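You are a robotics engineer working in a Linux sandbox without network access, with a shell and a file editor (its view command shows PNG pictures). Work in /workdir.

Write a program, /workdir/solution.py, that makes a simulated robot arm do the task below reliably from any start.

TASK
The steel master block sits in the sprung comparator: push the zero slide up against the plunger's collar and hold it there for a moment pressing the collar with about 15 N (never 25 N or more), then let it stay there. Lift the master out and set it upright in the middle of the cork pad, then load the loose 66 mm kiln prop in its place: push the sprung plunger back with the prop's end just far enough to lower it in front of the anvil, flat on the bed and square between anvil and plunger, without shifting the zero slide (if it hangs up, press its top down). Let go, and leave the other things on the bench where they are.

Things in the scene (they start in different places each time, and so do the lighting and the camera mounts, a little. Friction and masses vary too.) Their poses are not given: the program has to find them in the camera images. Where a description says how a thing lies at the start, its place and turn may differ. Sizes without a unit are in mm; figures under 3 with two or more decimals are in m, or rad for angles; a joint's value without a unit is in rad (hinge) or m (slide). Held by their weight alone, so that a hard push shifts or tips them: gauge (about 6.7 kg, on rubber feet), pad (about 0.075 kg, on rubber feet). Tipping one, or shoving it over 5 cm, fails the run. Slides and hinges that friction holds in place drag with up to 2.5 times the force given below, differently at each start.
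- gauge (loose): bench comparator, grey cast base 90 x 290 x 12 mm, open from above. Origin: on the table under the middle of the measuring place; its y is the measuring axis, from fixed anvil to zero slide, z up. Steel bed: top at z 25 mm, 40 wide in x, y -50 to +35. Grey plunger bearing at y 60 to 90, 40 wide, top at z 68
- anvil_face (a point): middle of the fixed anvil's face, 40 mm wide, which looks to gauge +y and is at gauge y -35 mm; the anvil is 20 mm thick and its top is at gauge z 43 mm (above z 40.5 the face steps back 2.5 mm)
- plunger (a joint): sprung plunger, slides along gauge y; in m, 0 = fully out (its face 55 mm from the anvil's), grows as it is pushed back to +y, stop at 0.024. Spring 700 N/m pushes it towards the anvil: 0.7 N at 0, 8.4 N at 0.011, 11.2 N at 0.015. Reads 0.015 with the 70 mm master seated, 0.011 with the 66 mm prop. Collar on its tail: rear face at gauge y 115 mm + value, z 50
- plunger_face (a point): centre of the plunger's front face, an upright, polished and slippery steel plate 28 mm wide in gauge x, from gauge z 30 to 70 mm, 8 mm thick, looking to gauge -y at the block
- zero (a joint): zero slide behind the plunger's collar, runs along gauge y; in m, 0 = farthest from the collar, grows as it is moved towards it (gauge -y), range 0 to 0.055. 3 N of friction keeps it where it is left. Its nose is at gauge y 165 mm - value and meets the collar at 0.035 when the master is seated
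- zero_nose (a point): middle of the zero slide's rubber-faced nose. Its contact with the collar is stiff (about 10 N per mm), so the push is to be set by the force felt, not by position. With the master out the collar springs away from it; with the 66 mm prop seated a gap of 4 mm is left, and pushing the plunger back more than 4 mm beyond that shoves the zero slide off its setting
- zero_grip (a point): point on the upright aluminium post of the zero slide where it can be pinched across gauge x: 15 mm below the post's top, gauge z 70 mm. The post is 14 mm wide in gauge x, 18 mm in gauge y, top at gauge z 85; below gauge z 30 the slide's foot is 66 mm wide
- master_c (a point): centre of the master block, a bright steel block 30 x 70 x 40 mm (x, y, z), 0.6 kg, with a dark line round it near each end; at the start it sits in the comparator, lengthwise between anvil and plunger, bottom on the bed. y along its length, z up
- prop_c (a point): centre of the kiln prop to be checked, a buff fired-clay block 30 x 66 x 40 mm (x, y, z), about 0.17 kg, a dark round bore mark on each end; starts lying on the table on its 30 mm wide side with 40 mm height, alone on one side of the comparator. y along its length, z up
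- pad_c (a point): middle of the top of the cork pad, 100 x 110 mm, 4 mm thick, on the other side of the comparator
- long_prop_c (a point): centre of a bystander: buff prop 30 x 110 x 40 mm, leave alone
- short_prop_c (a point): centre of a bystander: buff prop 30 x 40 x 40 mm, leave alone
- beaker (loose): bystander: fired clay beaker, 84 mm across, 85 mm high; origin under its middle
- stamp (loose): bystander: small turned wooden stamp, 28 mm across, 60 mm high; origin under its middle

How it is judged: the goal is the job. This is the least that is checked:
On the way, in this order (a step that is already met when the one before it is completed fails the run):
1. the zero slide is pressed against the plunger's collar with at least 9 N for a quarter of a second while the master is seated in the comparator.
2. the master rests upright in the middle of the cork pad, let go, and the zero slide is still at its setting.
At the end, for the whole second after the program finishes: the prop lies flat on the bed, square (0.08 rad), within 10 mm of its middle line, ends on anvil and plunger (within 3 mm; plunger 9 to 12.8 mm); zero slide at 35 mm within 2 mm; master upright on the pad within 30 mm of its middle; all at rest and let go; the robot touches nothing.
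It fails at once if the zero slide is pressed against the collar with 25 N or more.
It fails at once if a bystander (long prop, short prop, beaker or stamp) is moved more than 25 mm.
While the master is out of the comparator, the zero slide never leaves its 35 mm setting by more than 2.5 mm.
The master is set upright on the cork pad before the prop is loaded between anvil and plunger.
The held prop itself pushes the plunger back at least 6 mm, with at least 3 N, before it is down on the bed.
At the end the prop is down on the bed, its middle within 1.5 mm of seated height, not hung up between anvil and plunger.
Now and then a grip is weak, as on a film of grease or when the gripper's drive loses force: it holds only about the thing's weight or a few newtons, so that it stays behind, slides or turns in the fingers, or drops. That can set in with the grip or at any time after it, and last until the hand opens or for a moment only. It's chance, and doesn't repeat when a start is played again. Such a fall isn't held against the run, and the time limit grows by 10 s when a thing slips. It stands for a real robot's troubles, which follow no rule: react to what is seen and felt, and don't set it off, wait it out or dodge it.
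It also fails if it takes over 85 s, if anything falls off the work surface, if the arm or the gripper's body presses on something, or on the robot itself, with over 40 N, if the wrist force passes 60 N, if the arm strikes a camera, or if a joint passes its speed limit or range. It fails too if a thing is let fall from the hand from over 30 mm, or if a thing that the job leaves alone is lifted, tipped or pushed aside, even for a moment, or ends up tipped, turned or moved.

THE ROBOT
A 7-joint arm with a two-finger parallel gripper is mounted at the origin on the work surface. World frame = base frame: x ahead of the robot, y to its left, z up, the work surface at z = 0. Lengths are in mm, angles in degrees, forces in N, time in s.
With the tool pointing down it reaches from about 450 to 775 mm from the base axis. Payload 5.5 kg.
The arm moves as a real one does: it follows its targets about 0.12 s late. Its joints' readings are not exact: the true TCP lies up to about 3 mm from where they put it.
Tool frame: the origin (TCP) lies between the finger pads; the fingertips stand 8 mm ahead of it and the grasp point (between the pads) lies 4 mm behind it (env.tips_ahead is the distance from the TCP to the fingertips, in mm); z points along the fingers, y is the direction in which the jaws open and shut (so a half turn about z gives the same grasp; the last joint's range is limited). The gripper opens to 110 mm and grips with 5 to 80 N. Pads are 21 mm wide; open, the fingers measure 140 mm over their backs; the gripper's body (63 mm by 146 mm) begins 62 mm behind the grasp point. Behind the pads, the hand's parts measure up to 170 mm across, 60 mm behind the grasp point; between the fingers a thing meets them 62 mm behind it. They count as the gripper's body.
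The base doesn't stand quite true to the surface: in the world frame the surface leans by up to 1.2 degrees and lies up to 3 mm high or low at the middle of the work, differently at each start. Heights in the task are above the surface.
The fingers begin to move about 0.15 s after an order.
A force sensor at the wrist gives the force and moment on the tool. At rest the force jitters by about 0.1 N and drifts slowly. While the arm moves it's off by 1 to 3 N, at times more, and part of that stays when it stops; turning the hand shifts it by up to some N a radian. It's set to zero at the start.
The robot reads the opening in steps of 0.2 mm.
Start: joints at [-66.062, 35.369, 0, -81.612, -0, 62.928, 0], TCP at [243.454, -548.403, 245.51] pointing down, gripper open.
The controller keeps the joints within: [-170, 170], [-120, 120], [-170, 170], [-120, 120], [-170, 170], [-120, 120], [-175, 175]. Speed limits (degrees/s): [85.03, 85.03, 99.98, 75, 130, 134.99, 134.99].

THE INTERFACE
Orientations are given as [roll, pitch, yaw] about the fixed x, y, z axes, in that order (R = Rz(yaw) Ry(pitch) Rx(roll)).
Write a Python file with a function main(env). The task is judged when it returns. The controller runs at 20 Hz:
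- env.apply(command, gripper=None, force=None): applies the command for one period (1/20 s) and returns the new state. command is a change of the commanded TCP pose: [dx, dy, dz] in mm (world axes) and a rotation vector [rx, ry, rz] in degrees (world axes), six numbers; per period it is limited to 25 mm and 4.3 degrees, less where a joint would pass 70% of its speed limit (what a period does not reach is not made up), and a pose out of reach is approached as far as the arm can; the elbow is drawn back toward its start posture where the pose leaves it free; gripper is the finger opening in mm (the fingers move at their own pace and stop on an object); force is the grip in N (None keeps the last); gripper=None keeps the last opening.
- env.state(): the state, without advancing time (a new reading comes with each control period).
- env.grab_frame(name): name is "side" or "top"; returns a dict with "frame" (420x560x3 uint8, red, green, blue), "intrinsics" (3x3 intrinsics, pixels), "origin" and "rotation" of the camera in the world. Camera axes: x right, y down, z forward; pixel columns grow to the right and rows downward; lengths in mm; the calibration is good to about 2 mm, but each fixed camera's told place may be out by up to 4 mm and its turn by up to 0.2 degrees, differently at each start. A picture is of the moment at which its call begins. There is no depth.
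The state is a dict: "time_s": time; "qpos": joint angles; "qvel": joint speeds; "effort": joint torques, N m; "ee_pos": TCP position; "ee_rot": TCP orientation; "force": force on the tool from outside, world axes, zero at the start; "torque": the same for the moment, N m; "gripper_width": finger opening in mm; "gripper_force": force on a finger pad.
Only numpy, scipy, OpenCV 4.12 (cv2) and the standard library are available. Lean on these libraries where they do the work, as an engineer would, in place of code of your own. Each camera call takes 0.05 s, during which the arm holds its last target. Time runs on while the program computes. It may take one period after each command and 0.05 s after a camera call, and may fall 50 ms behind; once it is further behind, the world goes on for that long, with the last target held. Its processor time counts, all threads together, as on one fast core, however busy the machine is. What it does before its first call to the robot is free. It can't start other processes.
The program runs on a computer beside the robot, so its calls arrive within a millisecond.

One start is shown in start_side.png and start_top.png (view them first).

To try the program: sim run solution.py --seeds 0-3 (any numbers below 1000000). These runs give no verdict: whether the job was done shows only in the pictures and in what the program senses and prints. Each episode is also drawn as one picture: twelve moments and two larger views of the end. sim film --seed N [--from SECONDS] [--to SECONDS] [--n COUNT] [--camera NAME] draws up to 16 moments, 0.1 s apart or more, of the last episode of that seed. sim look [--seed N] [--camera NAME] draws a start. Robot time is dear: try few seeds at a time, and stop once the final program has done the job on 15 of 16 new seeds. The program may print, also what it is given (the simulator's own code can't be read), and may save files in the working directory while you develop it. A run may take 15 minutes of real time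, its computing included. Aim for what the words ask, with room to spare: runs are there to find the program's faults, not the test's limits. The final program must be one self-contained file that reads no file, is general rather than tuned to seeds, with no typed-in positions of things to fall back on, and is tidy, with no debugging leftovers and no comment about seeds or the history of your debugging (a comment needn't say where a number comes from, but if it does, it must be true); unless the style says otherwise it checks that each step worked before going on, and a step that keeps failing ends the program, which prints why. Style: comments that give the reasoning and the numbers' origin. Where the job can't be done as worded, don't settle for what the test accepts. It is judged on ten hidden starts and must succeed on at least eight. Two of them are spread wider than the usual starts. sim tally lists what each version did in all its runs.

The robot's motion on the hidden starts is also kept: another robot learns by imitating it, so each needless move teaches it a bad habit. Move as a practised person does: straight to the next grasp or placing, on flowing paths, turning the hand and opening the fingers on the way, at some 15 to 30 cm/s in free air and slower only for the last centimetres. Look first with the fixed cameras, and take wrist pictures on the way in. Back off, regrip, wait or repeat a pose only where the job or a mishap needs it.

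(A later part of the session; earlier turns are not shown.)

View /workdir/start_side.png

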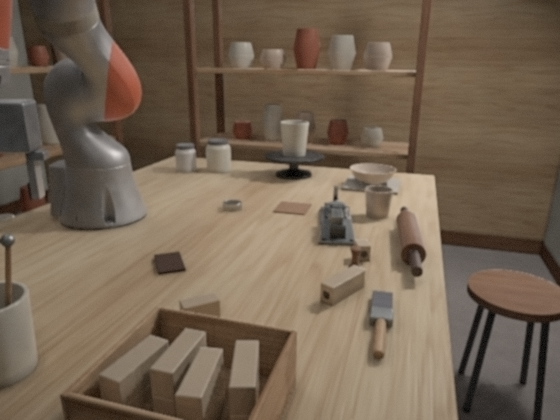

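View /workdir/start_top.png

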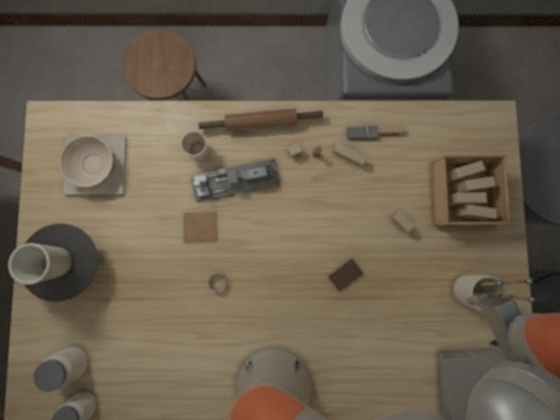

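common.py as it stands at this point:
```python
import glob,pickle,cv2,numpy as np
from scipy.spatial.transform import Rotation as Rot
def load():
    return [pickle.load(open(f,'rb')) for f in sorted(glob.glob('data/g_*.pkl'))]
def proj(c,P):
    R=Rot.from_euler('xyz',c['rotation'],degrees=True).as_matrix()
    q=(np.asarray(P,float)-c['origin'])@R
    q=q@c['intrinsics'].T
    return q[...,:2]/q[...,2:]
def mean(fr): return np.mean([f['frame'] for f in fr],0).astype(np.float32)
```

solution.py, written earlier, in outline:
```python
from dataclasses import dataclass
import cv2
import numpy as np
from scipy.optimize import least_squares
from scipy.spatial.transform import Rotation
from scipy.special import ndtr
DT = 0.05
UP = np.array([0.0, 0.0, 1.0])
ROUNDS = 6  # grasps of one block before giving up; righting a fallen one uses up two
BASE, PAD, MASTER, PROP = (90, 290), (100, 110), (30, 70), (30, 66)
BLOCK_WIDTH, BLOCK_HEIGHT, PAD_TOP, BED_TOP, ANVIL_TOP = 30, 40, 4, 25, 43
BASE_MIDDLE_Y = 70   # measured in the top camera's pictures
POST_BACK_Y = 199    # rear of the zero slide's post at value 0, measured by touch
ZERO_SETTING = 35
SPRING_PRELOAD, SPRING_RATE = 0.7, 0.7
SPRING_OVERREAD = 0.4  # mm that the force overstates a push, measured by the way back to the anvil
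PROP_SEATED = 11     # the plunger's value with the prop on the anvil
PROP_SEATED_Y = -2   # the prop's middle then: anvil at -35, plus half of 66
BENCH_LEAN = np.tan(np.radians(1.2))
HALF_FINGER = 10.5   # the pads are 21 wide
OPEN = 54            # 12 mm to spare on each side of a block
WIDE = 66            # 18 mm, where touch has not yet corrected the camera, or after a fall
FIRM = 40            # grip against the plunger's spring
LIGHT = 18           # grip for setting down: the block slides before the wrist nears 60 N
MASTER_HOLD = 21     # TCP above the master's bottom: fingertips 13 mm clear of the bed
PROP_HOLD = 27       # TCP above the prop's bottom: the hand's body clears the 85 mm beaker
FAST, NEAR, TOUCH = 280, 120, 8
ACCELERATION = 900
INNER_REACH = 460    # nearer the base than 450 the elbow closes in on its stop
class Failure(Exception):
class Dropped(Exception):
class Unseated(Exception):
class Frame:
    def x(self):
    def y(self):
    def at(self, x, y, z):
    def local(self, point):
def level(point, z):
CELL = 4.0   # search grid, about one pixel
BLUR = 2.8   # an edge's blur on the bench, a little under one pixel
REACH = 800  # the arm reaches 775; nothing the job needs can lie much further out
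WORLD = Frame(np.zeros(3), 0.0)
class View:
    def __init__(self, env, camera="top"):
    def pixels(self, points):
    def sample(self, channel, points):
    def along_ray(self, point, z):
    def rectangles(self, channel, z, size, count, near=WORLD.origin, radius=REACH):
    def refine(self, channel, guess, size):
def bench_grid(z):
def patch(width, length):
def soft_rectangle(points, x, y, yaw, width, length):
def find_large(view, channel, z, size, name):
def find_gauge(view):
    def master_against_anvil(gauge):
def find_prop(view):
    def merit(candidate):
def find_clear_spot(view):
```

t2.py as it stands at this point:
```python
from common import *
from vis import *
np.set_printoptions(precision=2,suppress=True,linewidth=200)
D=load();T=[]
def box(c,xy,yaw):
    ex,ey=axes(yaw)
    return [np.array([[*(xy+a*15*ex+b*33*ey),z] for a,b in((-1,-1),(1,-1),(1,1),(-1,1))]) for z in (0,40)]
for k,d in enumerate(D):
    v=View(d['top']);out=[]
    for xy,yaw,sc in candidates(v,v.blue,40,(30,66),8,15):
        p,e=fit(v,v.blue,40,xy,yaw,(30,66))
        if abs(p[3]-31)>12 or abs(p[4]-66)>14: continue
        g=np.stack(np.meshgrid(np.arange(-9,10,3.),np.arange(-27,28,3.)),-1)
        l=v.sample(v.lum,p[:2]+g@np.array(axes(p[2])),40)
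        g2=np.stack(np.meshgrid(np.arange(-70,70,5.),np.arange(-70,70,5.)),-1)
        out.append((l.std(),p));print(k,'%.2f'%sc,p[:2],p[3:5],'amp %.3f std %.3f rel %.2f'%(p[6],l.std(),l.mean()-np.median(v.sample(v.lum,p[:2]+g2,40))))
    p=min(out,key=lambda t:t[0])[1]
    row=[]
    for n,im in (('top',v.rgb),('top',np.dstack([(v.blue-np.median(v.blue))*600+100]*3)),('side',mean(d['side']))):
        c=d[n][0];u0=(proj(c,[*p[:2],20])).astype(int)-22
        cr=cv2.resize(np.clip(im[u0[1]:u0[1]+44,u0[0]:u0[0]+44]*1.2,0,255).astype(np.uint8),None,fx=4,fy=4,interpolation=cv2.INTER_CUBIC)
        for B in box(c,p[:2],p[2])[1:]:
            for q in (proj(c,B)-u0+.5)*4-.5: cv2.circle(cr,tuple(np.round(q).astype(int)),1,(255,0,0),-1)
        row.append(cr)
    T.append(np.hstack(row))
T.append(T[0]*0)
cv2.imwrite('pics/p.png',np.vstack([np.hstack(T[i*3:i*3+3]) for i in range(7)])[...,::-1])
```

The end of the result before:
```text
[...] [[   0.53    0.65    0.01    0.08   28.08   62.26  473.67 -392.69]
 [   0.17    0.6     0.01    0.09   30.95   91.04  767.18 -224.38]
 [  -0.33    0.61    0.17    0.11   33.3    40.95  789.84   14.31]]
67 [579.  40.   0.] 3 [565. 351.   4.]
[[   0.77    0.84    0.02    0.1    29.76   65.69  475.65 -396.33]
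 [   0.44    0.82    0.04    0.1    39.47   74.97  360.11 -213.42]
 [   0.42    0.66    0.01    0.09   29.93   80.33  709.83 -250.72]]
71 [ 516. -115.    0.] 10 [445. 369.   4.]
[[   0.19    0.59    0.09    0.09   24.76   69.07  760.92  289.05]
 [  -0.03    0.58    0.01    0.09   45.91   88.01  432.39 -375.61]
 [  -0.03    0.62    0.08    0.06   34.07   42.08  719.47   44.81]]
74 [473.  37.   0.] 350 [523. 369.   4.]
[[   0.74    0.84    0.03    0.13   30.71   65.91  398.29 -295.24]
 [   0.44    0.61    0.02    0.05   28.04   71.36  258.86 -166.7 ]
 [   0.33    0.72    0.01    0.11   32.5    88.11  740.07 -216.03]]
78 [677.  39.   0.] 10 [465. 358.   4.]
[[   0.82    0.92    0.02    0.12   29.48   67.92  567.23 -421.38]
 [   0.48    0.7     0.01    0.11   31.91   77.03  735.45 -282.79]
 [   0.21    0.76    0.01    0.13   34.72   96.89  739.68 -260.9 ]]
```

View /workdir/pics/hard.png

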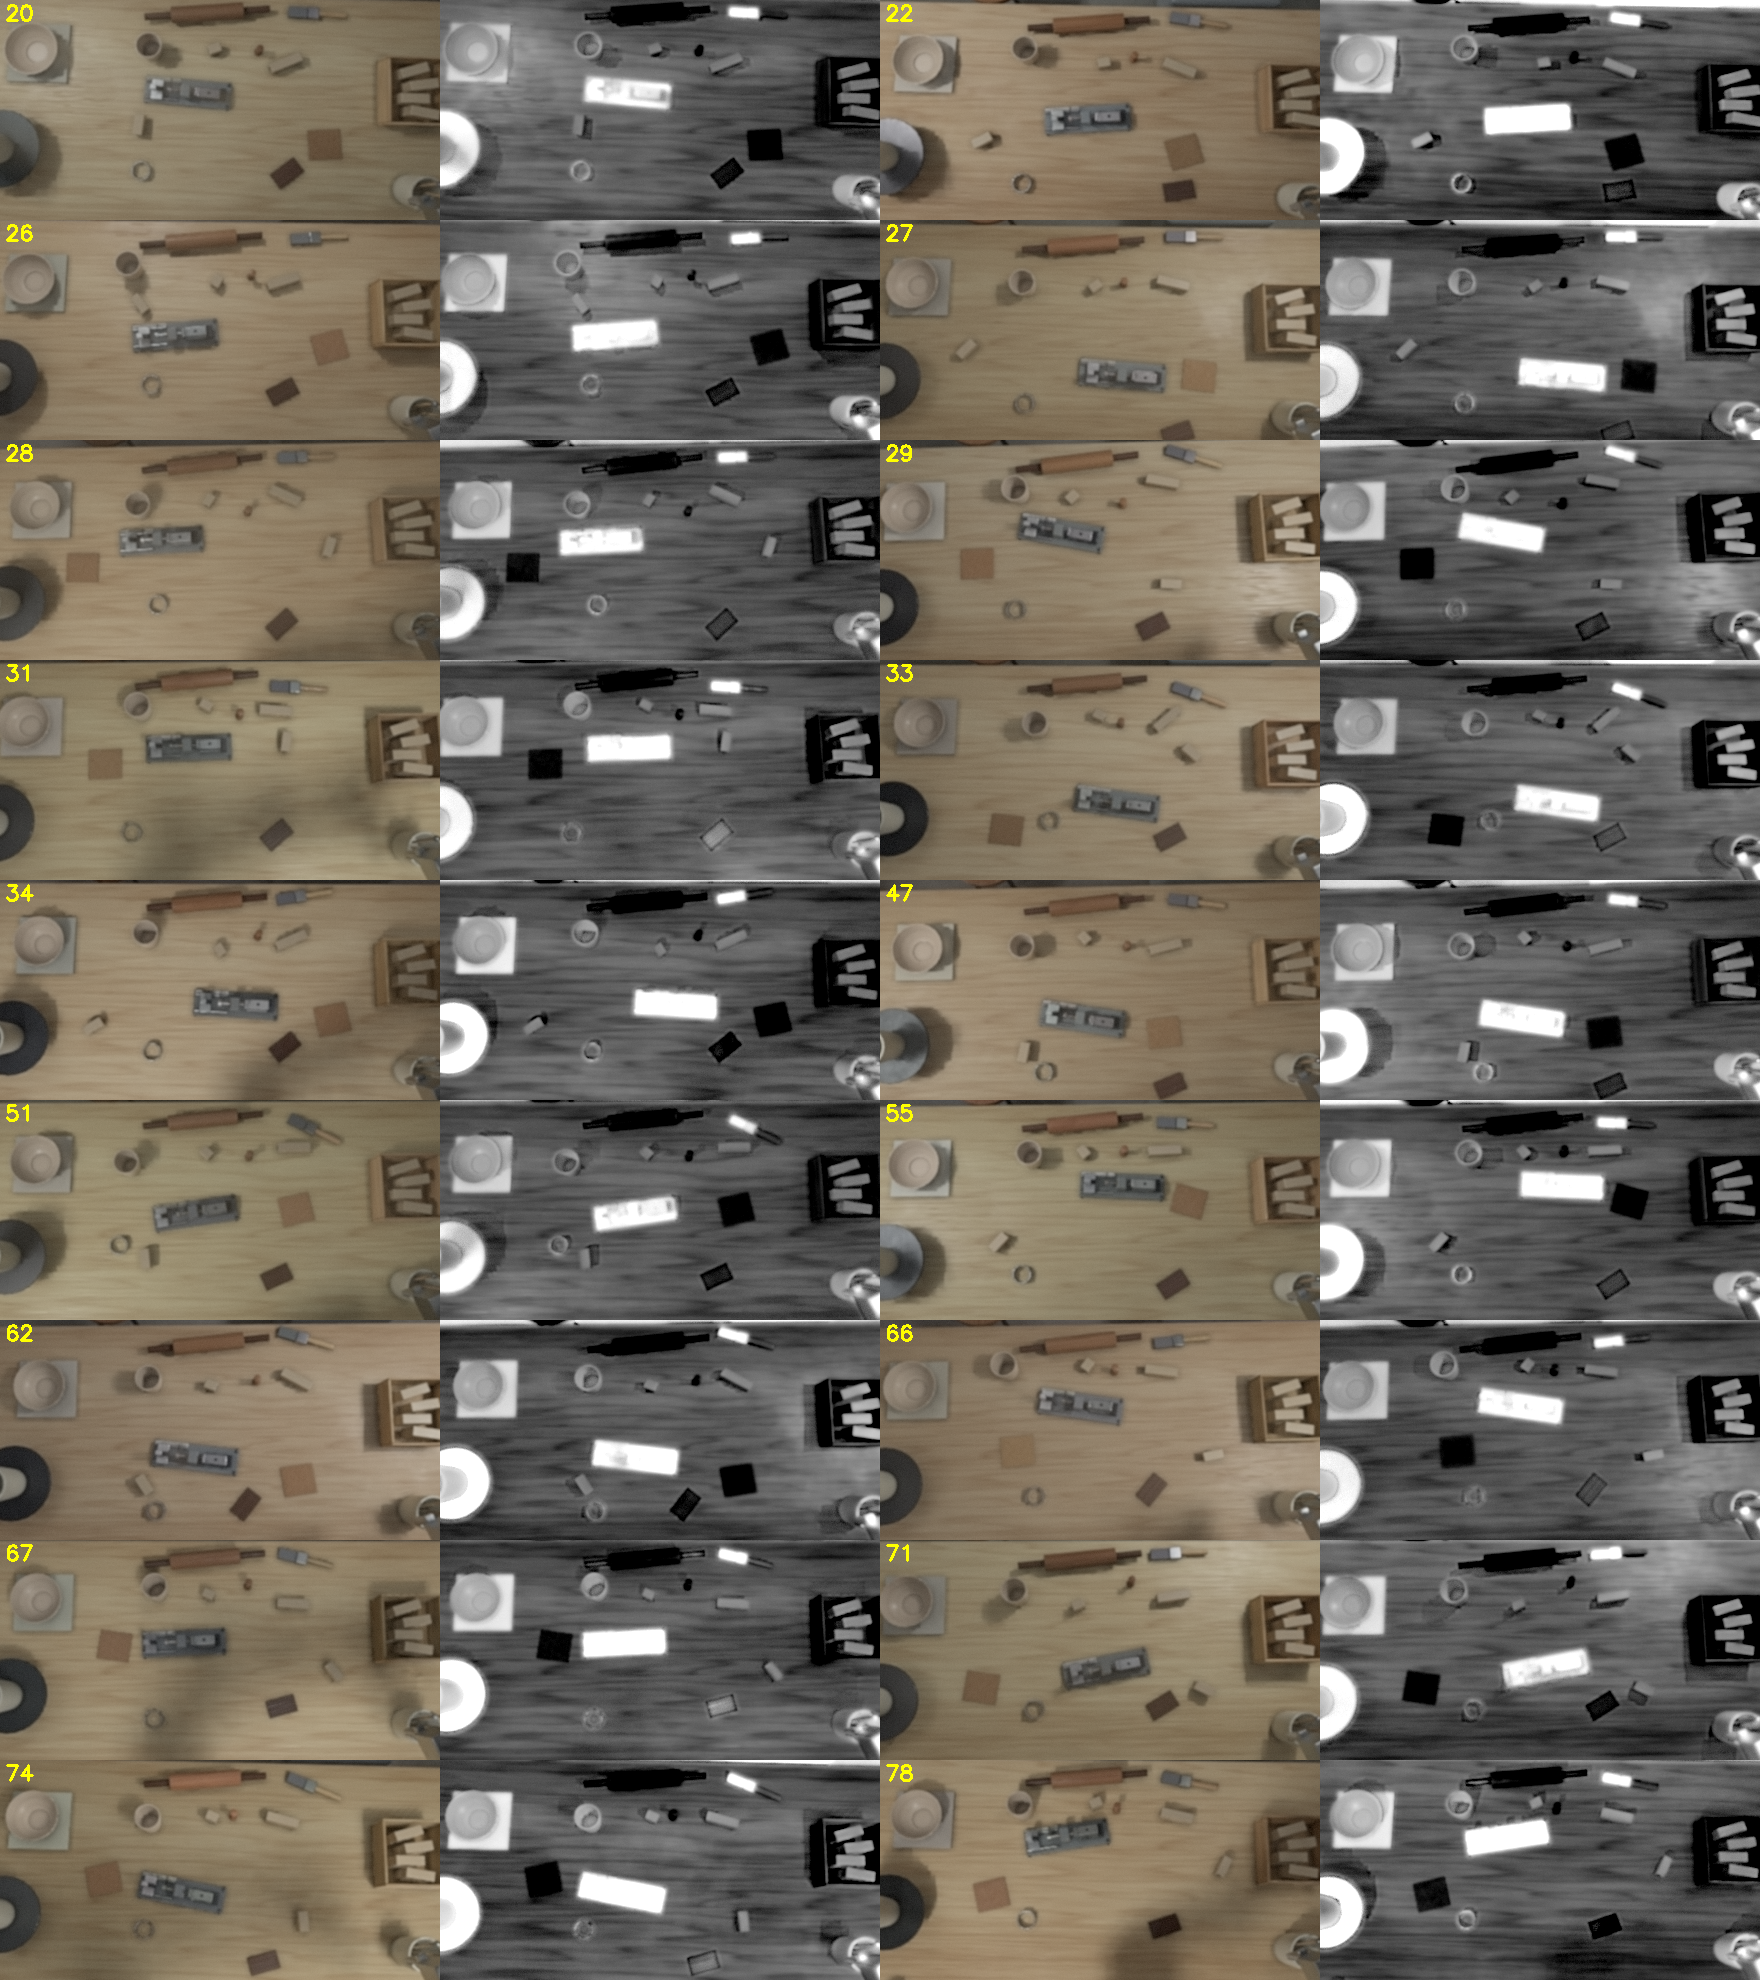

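```bash
cd /workdir; cat > newprop.py <<'E'
from solution import *
from scipy.optimize import minimize
def colour(view): return np.dstack([view.blue, view.red*1.5, view.light*0.5])
def outlined(view,size,near=np.zeros(3),radius=800,count=3):
    col=colour(view);cell=3.
    wood=np.median(view.sample(col,bench_grid(0))[::3,::3].reshape(-1,3),axis=0)
    out=[]
    span=np.arange(-720,720,cell) if radius>400 else np.arange(-radius-60,radius+60,cell)
    centre=level([500,0] if radius>400 else near,40)
    X,Y=np.meshgrid(span,span)
    w,l=[int(round(s/cell)) for s in size]
    for yaw in np.radians(np.arange(0,180,12)):
        P=Frame(centre,yaw).at(X,Y,0);c=view.sample(col,P)-wood.astype(np.float32)
        odd=lambda n:n//2*2+1
        k=(odd(w-4),odd(l-4))
        m=cv2.blur(c,k);un=np.sqrt(np.maximum((cv2.blur(c*c,k)-m*m).sum(2),0))
        sides=[]
        for kk,sh,ax in(((1,odd(l-4)),(w+3)//2,1),((odd(w-4),1),(l+3)//2,0)):
            e=cv2.blur(c,kk)
            for sg in(1,-1): sides.append(np.linalg.norm(np.roll(e,sg*sh,ax)-m,axis=2))
        sc=np.min(sides,0)/(un+.01)
        sc[(m[...,0]<0)|(m[...,0]>.25)|(m[...,2]<-.22)|(np.linalg.norm((P-near)[...,:2],axis=2)>radius)|(P[...,0]<200)]=0
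        for _ in range(count):
            i=np.unravel_index(sc.argmax(),sc.shape);out.append((sc[i],Frame(P[i],yaw)))
            sc[max(i[0]-20,0):i[0]+20,max(i[1]-20,0):i[1]+20]=0
    out.sort(key=lambda t:-t[0]);res=[]
    for s,f in out:
        if all(np.linalg.norm(f.origin-g.origin)>50 for _,g in res): res.append((s,f))
    return res[:count]
def snap(view,f,size):
    col=colour(view);w,l=size
    t=np.linspace(-1,1,24);pts=[];nor=[]
    for sg in(1,-1):
        pts+= [np.c_[np.full(24,sg*w/2),t*(l/2-4)].reshape(4,6,2), np.c_[t*(w/2-4),np.full(24,sg*l/2)].reshape(2,12,2)[:,::2]]
        nor+= [np.tile([sg,0],(4,6,1)),np.tile([0,sg],(2,6,1))]
    pts=np.vstack(pts);nor=np.vstack(nor)
    def cost(p):
        g=Frame(f.at(p[0],p[1],0),f.yaw+p[2]/30)
        a,b=[view.sample(col,g.at(*np.moveaxis(pts+d*nor,-1,0),0)) for d in(2.5,-2.5)]
        return -np.sqrt(np.linalg.norm((a-b).mean(1),axis=1)).sum()
    p=minimize(cost,[0,0,0],method='Nelder-Mead',options=dict(initial_simplex=np.vstack([[0,0,0],2*np.eye(3)]),xatol=.1,fatol=1e-3)).x
    return Frame(f.at(p[0],p[1],0),f.yaw+p[2]/30),p
E
cat > t9.py <<'E'
from common import *
from newprop import *
import time
np.set_printoptions(precision=1,suppress=True,linewidth=200)
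class E:
    def __init__(s,d): s.f=list(d['top'])
    def grab_frame(s,n): return s.f.pop()
T=[];S=[]
for k,d in enumerate(load()):
    v=View(E(d));t=time.process_time();r=outlined(v,PROP);f,p=snap(v,r[0][1],PROP);t=time.process_time()-t
    o,sz,_=v.refine(v.blue,f,PROP);S.append([r[0][0],r[1][0]])
    df=np.r_[f.local(o.origin)[:2],np.degrees(o.yaw-f.yaw)]
    if r[0][0]<2*r[1][0] or abs(df).max()>3: print(k,'%.2f %.2f'%(r[0][0],r[1][0]),f.origin,r[1][1].origin,p,'vs old',df,'%.2f'%t)
    u0=v.pixels(f.origin).astype(int)-17;im=mean(d['top'])[u0[1]:u0[1]+34,u0[0]:u0[0]+34]
    im=cv2.resize(np.clip((im-np.median(im,(0,1)))*3.5+150,0,255).astype(np.uint8),None,fx=5,fy=5,interpolation=cv2.INTER_CUBIC)
    for q in (v.pixels(f.at([-15,15,15,-15],[-33,-33,33,33],0))-u0+.5)*5-.5: cv2.circle(im,tuple(q.round().astype(int)),2,(255,0,0),-1)
    cv2.putText(im,str(k),(2,14),0,.5,(0,0,0));T.append(im)
S=np.array(S);print(S.min(0),S.max(0),np.median(S,0))
T+=[T[0]*0]*7
cv2.imwrite('pics/p.png',np.vstack([np.hstack(T[i*11:i*11+11]) for i in range(8)])[...,::-1])
E
OMP_NUM_THREADS=1 python3 t9.py
```

View /workdir/pics/p.png

```text
0 3.95 2.14 [ 543.  -343.7   40. ] [360.4 700.3  40. ] [-1.2 -0.7  1.1] vs old [ 1.7 -0.6  0.9] 1.12
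1 3.52 2.04 [641.6 273.8  40. ] [ 208.9 -752.9   40. ] [ 0.6 -2.2  2.3] vs old [ 0.2  2.9 -2.8] 0.94
3 2.46 2.09 [598.1 333.5  40. ] [ 210.  -759.5   40. ] [-0.9 -2.5 -2.4] vs old [2.3 2.1 2.5] 0.92
5 3.75 3.01 [ 311.6 -716.9   40. ] [502.6 459.5  40. ] [ 0.6  0.1 -3.6] vs old [-0.3  3.8 -6.3] 0.94
6 3.96 2.90 [ 510.8 -361.4   40. ] [ 332.6 -612.2   40. ] [ 3.2 -0.2 -1.3] vs old [-2.3  0.3 -0.2] 0.96
9 2.61 2.07 [ 404.  -451.7   40. ] [ 210.7 -755.3   40. ] [ 2.1 -0.1  2.3] vs old [-0.5  1.5  0.1] 1.07
14 4.66 1.74 [355.7 367.6  40. ] [ 279.  -673.3   40. ] [-1.   1.8  4. ] vs old [ 0.2 -3.9 -0.6] 1.03
15 4.14 4.05 [458.9 492.5  40. ] [ 272. -717.   40.] [4.1 0.9 2.5] vs old [-2.7  1.3 -0.7] 1.06
16 4.10 2.14 [405.  423.5  40. ] [ 206.9 -765.4   40. ] [0.2 0.2 0.6] vs old [ 0.  -1.5 -1.1] 1.04
17 4.48 2.35 [489.  216.8  40. ] [ 287.8 -690.4   40. ] [-2.5  1.1  0.5] vs old [ 1.8 -1.2  0.2] 0.99
18 4.14 2.71 [501.8 436.3  40. ] [ 308. -714.   40.] [ 2.5 -2.6  2. ] vs old [-0.6  2.2  0.1] 1.02
19 2.63 1.96 [458.9 413.2  40. ] [ 201.3 -689.6   40. ] [ 0.9 -3.8 -2.8] vs old [-0.4  2.  -0.3] 1.02
20 2.52 1.72 [492.6 248.8  40. ] [602.  24.  40.] [-2.4  3.3  1.7] vs old [ 3.3 -5.9  0.2] 1.05
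21 3.53 2.07 [580.5 410.8  40. ] [408.6 685.7  40. ] [-2.5  0.9 -1.4] vs old [ 2.6 -2.2  0.2] 1.03
22 4.70 2.13 [462.4 372.5  40. ] [380.8 684.7  40. ] [-2.9 -4.4  1. ] vs old [1.7 3.6 2.4] 1.07
26 3.21 2.34 [649.6 235.7  40. ] [385.9 696.3  40. ] [ 0.1  1.1 -1. ] vs old [ 0.  -1.8 12.7] 1.07
30 2.42 2.33 [ 310.9 -708.4   40. ] [760.  227.4  40. ] [ 2.9 -0.4 -2.1] vs old [-3.3 -4.9 -0.4] 1.09
31 2.81 1.98 [ 648.6 -253.4   40. ] [ 322.2 -611.2   40. ] [ 3.5  2.7 -1.8] vs old [-4.9 -8.3 -1.6] 1.22
32 4.65 2.28 [ 398.1 -400.1   40. ] [475.9 180.2  40. ] [0.4 3.2 1.2] vs old [-2.5 -4.3 -0.4] 1.05
33 3.09 2.09 [ 279.5 -712.3   40. ] [ 635.6 -313.6   40. ] [ 1.5  1.7 14.3] vs old [-185.1   10.6   -5.2] 1.13
34 3.41 2.20 [439.1 411.7  40. ] [ 335.2 -688.8   40. ] [ 0.7 -3.2 -1.5] vs old [-1.1  4.5 -0.4] 1.00
38 3.44 2.24 [473.9 413.9  40. ] [ 278. -720.   40.] [2.7 1.9 6.6] vs old [-1.  -1.2 -1. ] 0.98
40 5.99 3.11 [372.1 464.8  40. ] [ 230.1 -682.8   40. ] [0.5 1.3 2.1] vs old [ 0.8 -2.1  0.1] 0.98
41 3.86 2.56 [ 516.7 -359.8   40. ] [ 221.1 -679.9   40. ] [ 0.  -3.7 -4. ] vs old [-0.7  1.5 -0.5] 1.01
42 4.09 2.06 [ 421.2 -345.3   40. ] [ 330.3 -615.7   40. ] [-1.2 -1.3 -1.7] vs old [-0.7  0.4  0.1] 1.01
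44 3.85 2.02 [ 571.3 -391.1   40. ] [382.5 682.3  40. ] [ 1.9 -1.3  1.3] vs old [-1.3  0.  -1.3] 0.99
45 3.12 2.81 [469.  420.8  40. ] [ 278. -717.   40.] [ 1.3 -0.2 -1.2] vs old [ 0.3  0.9 -0.4] 0.92
49 3.17 2.46 [ 395.5 -387.3   40. ] [ 328.  -619.3   40. ] [-1.   0.7  4.3] vs old [ 0.1 -2.7  1. ] 0.94
51 2.27 2.13 [388.9 228.4  40. ] [410.6 673.1  40. ] [-1.2 -0.4 -1.2] vs old [1.3 1.4 2.5] 0.91
54 4.03 2.62 [540.8 459.3  40. ] [ 275. -711.   40.] [ 2.6 -1.6 -1.3] vs old [-1.   0.4  2.4] 0.95
55 4.49 2.07 [459.6 318.8  40. ] [261.  749.6  40. ] [-0.1 -2.6 -1.3] vs old [1.8 3.1 2.4] 1.03
56 3.89 2.46 [485.8 400.7  40. ] [ 278. -720.   40.] [ 0.  -3.2 -3.2] vs old [1.9 4.  1.7] 1.06
57 4.77 2.71 [557.1 289.5  40. ] [381.1 688.4  40. ] [0.9 2.2 3. ] vs old [-0.8 -2.4  0.6] 1.03
59 2.78 2.27 [ 434.7 -264.9   40. ] [ 305. -711.   40.] [1.1 3.4 1. ] vs old [ 0.6 -2.2  1.2] 1.07
60 3.85 2.32 [539.  345.6  40. ] [ 206.9 -765.4   40. ] [-0.8 -3.1 -1.4] vs old [1.3 1.9 0.1] 0.96
61 3.92 2.23 [442.6 256.8  40. ] [ 285.8 -593.2   40. ] [-1.5 -4.  -2.3] vs old [ 1.3  1.8 -0.6] 0.93
62 4.87 2.66 [386.3 254.4  40. ] [ 269. -720.   40.] [ 1.2 -1.7  2.9] vs old [-0.6  2.8 -0.8] 0.94
63 3.25 2.26 [ 511.8 -442.    40. ] [ 311. -717.   40.] [ 0.4  1.4 -0.7] vs old [-1.4 -0.8  1.2] 0.95
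67 3.21 2.18 [ 475.3 -393.7   40. ] [ 303.6 -739.9   40. ] [ 2.9 -3.2 -2.5] vs old [-2.3  1.4 -0.1] 0.91
68 5.14 2.70 [454.9 264.3  40. ] [ 308. -714.   40.] [-3.1 -1.3 -3.7] vs old [1.7 0.9 1.7] 0.90
70 4.03 2.42 [395. 412.  40.] [ 305. -714.   40.] [ 2.7 -3.9 -2. ] vs old [-1.7  4.3 -0.7] 0.95
71 2.35 1.90 [ 235.7 -683.4   40. ] [ 269.6 -613.3   40. ] [-4.8 -2.8  8.7] vs old [-4075.8  1875.1   -20.3] 0.99
72 2.77 2.30 [542.5 409.2  40. ] [ 232.6 -684.5   40. ] [1.1 1.1 1.3] vs old [-0.1 -1.7  0.1] 0.95
74 4.33 2.50 [ 399.  -293.6   40. ] [738.  255.5  40. ] [ 0.5 -0.9 -0.1] vs old [-1.5  0.9  1.5] 0.92
75 3.85 2.29 [527.5 245.5  40. ] [378.4 682.9  40. ] [-1.   0.1 -2.8] vs old [1.6 0.9 1.4] 0.94
77 5.30 2.67 [ 582.3 -295.1   40. ] [383.3 686.4  40. ] [-2.3  2.4 -0.4] vs old [ 1.  -2.1 -1.3] 0.90
80 4.13 2.34 [ 513.1 -346.4   40. ] [379.5 679.3  40. ] [-2.7  1.4  0.6] vs old [ 1.  -2.7 -0.8] 0.93
[2.3 1.6] [7.2 4. ] [4.5 2.2]
```

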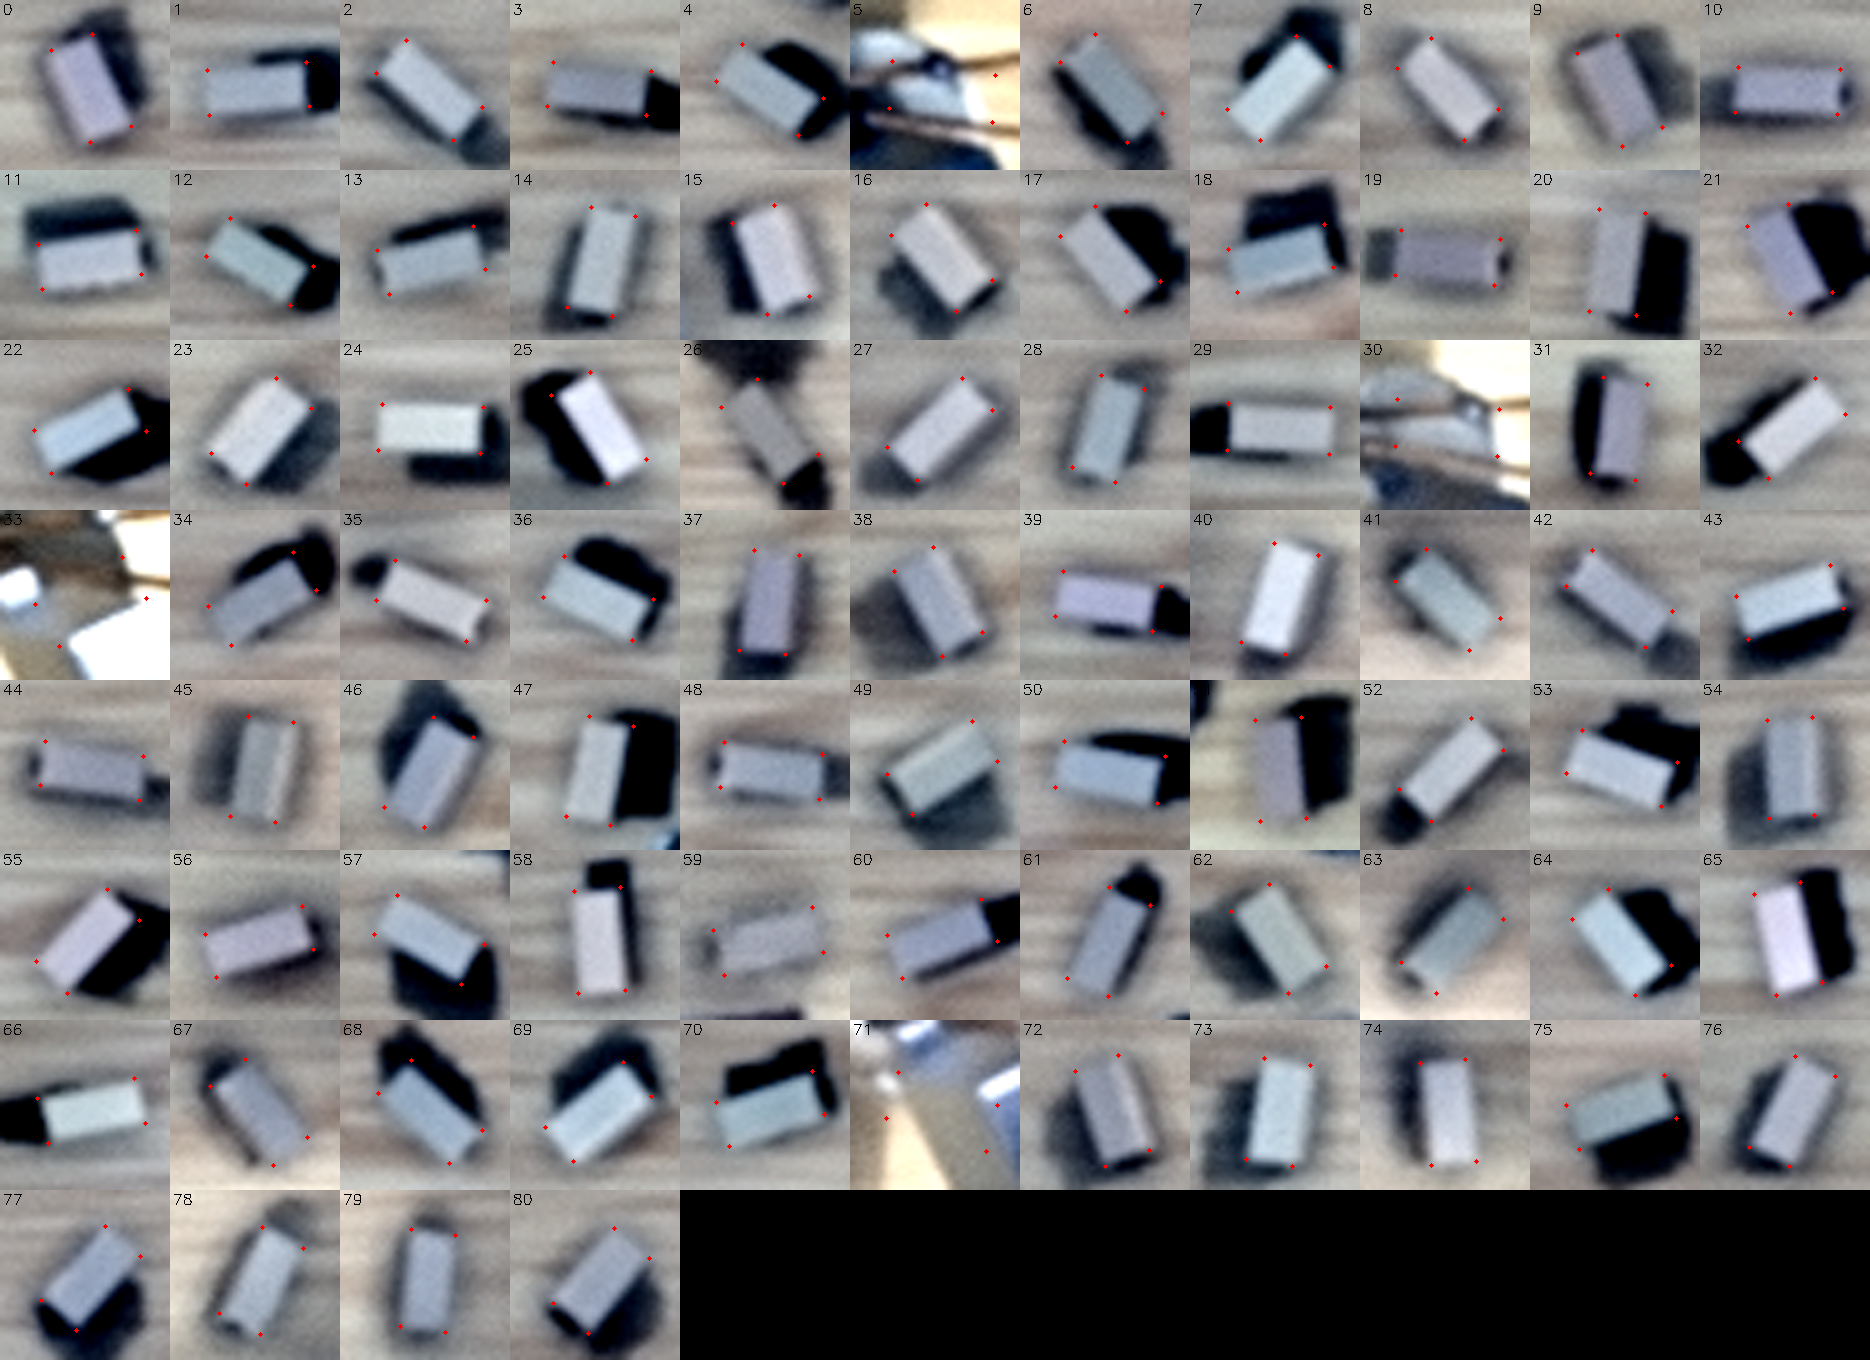

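```bash
cd /workdir; python3 - <<'E'
s=open('newprop.py').read()
s=s.replace("sc=np.min(sides,0)/(un+.01)","sc=np.minimum(np.min(sides,0),.09)/(un+.01)")
s=s.replace("k=(odd(w-4),odd(l-4))","k=(odd(w-5),odd(l-5))")
s=s.replace("return -np.sqrt(np.linalg.norm((a-b).mean(1),axis=1)).sum()","""ins=view.sample(col,g.at(*patch(w-5,l-5),0)).reshape(-1,3)
        return -np.sqrt(np.minimum(np.linalg.norm((a-b).mean(1),axis=1),.2)).mean()+2*np.sqrt(ins.var(0).sum())""").replace("fatol=1e-3","fatol=1e-4")
open('newprop.py','w').write(s)
E
sed -i 's/r\[0\]\[0\]<2\*r\[1\]\[0\] or abs(df).max()>3/r[0][0]<1.7*r[1][0] or abs(df).max()>3/' t9.py; OMP_NUM_THREADS=1 python3 t9.py
```

View /workdir/pics/p.png

```text
1 5.08 3.09 [641.3 275.3  40. ] [385.2 699.   40. ] [ 0.5 -3.1 -4.6] vs old [ 0.3  1.4 -1.6] 0.96
2 5.89 3.64 [ 556.5 -404.1   40. ] [ 326.8 -613.4   40. ] [-1.2 -0.3 -2.8] vs old [-0.5 -0.3 -0.3] 0.96
3 3.14 2.21 [598.7 335.5  40. ] [408.6 685.7  40. ] [ 0.2 -0.7  4.3] vs old [-1.8 -0.   1.7] 0.94
5 3.80 2.89 [501.8 458.4  40. ] [ 325.9 -610.3   40. ] [0.5 1.3 0.7] vs old [ 0.5 -2.1  0.5] 0.95
6 4.65 3.70 [ 511.8 -362.    40. ] [ 332.6 -612.2   40. ] [ 2.1 -0.5 -1.3] vs old [-1.2  0.7 -0.1] 0.92
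9 3.51 2.69 [ 403.9 -451.8   40. ] [391.8 686.8  40. ] [2.  0.  2.2] vs old [-0.5  1.3  0.3] 0.89
11 5.95 3.80 [467.5 410.9  40. ] [ 694.5 -167.1   40. ] [-0.3 -2.3 -2.3] vs old [ 0.2  1.1 -1.7] 0.93
15 4.88 3.26 [459.2 491.5  40. ] [729.7 319.7  40. ] [3.  0.9 1.8] vs old [-1.6  1.2  0.6] 0.92
19 3.51 2.69 [458.8 413.4  40. ] [ 201.3 -689.6   40. ] [0.2 3.2 3.4] vs old [ 0.3 -1.8 -0.2] 0.93
20 3.04 2.86 [493.5 249.9  40. ] [ 718.9 -245.2   40. ] [1.8 2.5 1. ] vs old [ 2.  -5.1  1.8] 0.96
21 4.49 2.82 [580.3 412.4  40. ] [408.6 685.7  40. ] [-1.   0.3 -1.2] vs old [ 1.  -1.6 -0.3] 0.95
22 4.85 3.43 [462.9 375.3  40. ] [380.8 684.7  40. ] [1.7 0.9 2.4] vs old [ 0.   1.1 -0.5] 0.89
23 4.99 3.55 [ 431.3 -434.5   40. ] [ 323.2 -611.1   40. ] [-2.9  0.3  0.3] vs old [ 1.3  0.5 -0.9] 0.93
24 5.95 3.54 [369.8 376.   40. ] [ 329.1 -609.9   40. ] [-1.2  1.  -0.1] vs old [ 1.1  0.8 -0.7] 0.89
26 4.03 3.11 [650.1 236.6  40. ] [385.9 696.3  40. ] [0.8 0.7 5.6] vs old [-0.3 -0.7 12. ] 0.93
30 2.74 2.54 [ 394.6 -392.2   40. ] [ 308. -717.   40.] [-0.8 -0.4 -0.1] vs old [ 0.  -2.3  1.6] 0.95
31 3.93 3.54 [ 649.2 -255.    40. ] [ 760.7 -202.2   40. ] [-1. -1. -2.] vs old [-3.4 -7.9 -1.4] 0.97
33 2.76 2.50 [ 631.9 -312.9   40. ] [ 278. -720.   40.] [ 0.4  1.6 -2.1] vs old [-7.   0.7  0.2] 0.94
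34 4.61 2.94 [436.8 414.   40. ] [411.8 679.6  40. ] [-0.3 -1.1  4.4] vs old [-0.4  1.   0.5] 1.01
40 5.70 3.56 [373.2 465.   40. ] [ 231.9 -680.3   40. ] [ 1.1 -2.7  2.2] vs old [ 0.3 -1.  -0.2] 0.98
41 3.60 3.46 [ 516.2 -360.4   40. ] [ 221.1 -679.9   40. ] [ 0.   0.  -4.3] vs old [-0.6  0.7  0.1] 1.03
43 4.89 3.38 [519.6 378.1  40. ] [ 705.  -223.1   40. ] [ 1.8 -0.3  3.7] vs old [ 0.4  0.4 -0.5] 0.98
45 3.72 3.00 [468.7 420.7  40. ] [ 707.5 -307.9   40. ] [ 1.1  0.1 -1.2] vs old [ 0.5  0.6 -0.4] 0.93
49 3.90 3.27 [ 396.1 -388.2   40. ] [ 328.  -619.3   40. ] [-0.8 -0.4  4.3] vs old [-0.  -1.6  1.1] 0.97
51 2.88 2.69 [387.8 229.7  40. ] [410.6 673.1  40. ] [ 0.2  0.6 -0.2] vs old [-0.1  0.1  0.7] 0.97
54 4.82 2.96 [541.  459.2  40. ] [ 738.7 -305.3   40. ] [ 2.4 -1.8 -1.3] vs old [-0.8  0.6  2.4] 0.94
56 4.93 3.28 [486.2 402.   40. ] [ 739.2 -211.9   40. ] [ 0.9 -2.1 -2.7] vs old [1.1 2.5 0.6] 1.01
57 5.22 3.47 [558.7 291.   40. ] [378.8 690.4  40. ] [ 1.7 -1.7 -3. ] vs old [-0.1 -0.2  0.1] 1.00
59 3.78 2.70 [ 434.8 -265.5   40. ] [ 305. -720.   40.] [1.  2.9 1.5] vs old [ 0.7 -1.7  0. ] 0.98
61 5.41 3.33 [441.8 257.7  40. ] [ 754.4 -236.8   40. ] [-0.9 -3.1 -2.5] vs old [ 0.8  0.8 -0.1] 0.99
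62 5.61 3.46 [386.2 253.8  40. ] [749.2 275.5  40. ] [ 0.7 -1.3  2.8] vs old [-0.1  2.3 -0.6] 1.00
63 4.03 2.56 [ 511.2 -442.4   40. ] [ 311. -720.   40.] [-0.3  1.6 -1.1] vs old [-0.6 -0.9  2.1] 1.02
65 4.47 2.74 [384.2 346.8  40. ] [415.7 281.7  40. ] [-0.  -2.1  5.7] vs old [ 0.8 -0.5  0.9] 0.98
67 4.51 2.88 [ 475.  -394.7   40. ] [ 708.5 -247.2   40. ] [ 2.4 -2.3 -2.4] vs old [-1.7  0.6 -0.2] 0.97
70 5.05 3.18 [393.7 412.8  40. ] [ 705.1 -225.    40. ] [-1.2 -2.6 -1.8] vs old [-0.5  2.6 -1. ] 1.00
71 3.05 2.49 [ 216.9 -695.9   40. ] [ 265.7 -614.8   40. ] [  3.   18.4 -21. ] vs old [-21.9 -22.4  17.9] 0.98
72 3.39 2.74 [543.5 409.4  40. ] [ 230.8 -687.    40. ] [1.  3.2 1.3] vs old [ 0.1 -0.8  0.2] 0.96
74 3.82 3.54 [ 398.3 -294.5   40. ] [742.9 252.3  40. ] [ 2.8 -0.1 -0.2] vs old [-0.8  0.1  1.6] 0.93
75 5.00 3.07 [528.3 246.4  40. ] [ 330.9 -618.7   40. ] [ 0.   0.6 -2.1] vs old [0.6 0.2 0. ] 1.00
78 4.47 3.19 [ 567.2 -420.5   40. ] [ 742.4 -246.    40. ] [2.5 1.6 1.5] vs old [-0.8 -0.5  0.8] 0.96
79 4.99 2.98 [ 574.9 -299.2   40. ] [ 746.4 -235.9   40. ] [ 1.3  2.2 -1.6] vs old [-0.7  0.4  1.4] 0.97
80 5.20 3.12 [ 514.5 -347.2   40. ] [379.5 679.3  40. ] [-2.3  2.9  0.5] vs old [ 0.6 -1.1 -0.6] 0.99
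[2.7 2.2] [6.5 3.8] [5.1 2.9]
```

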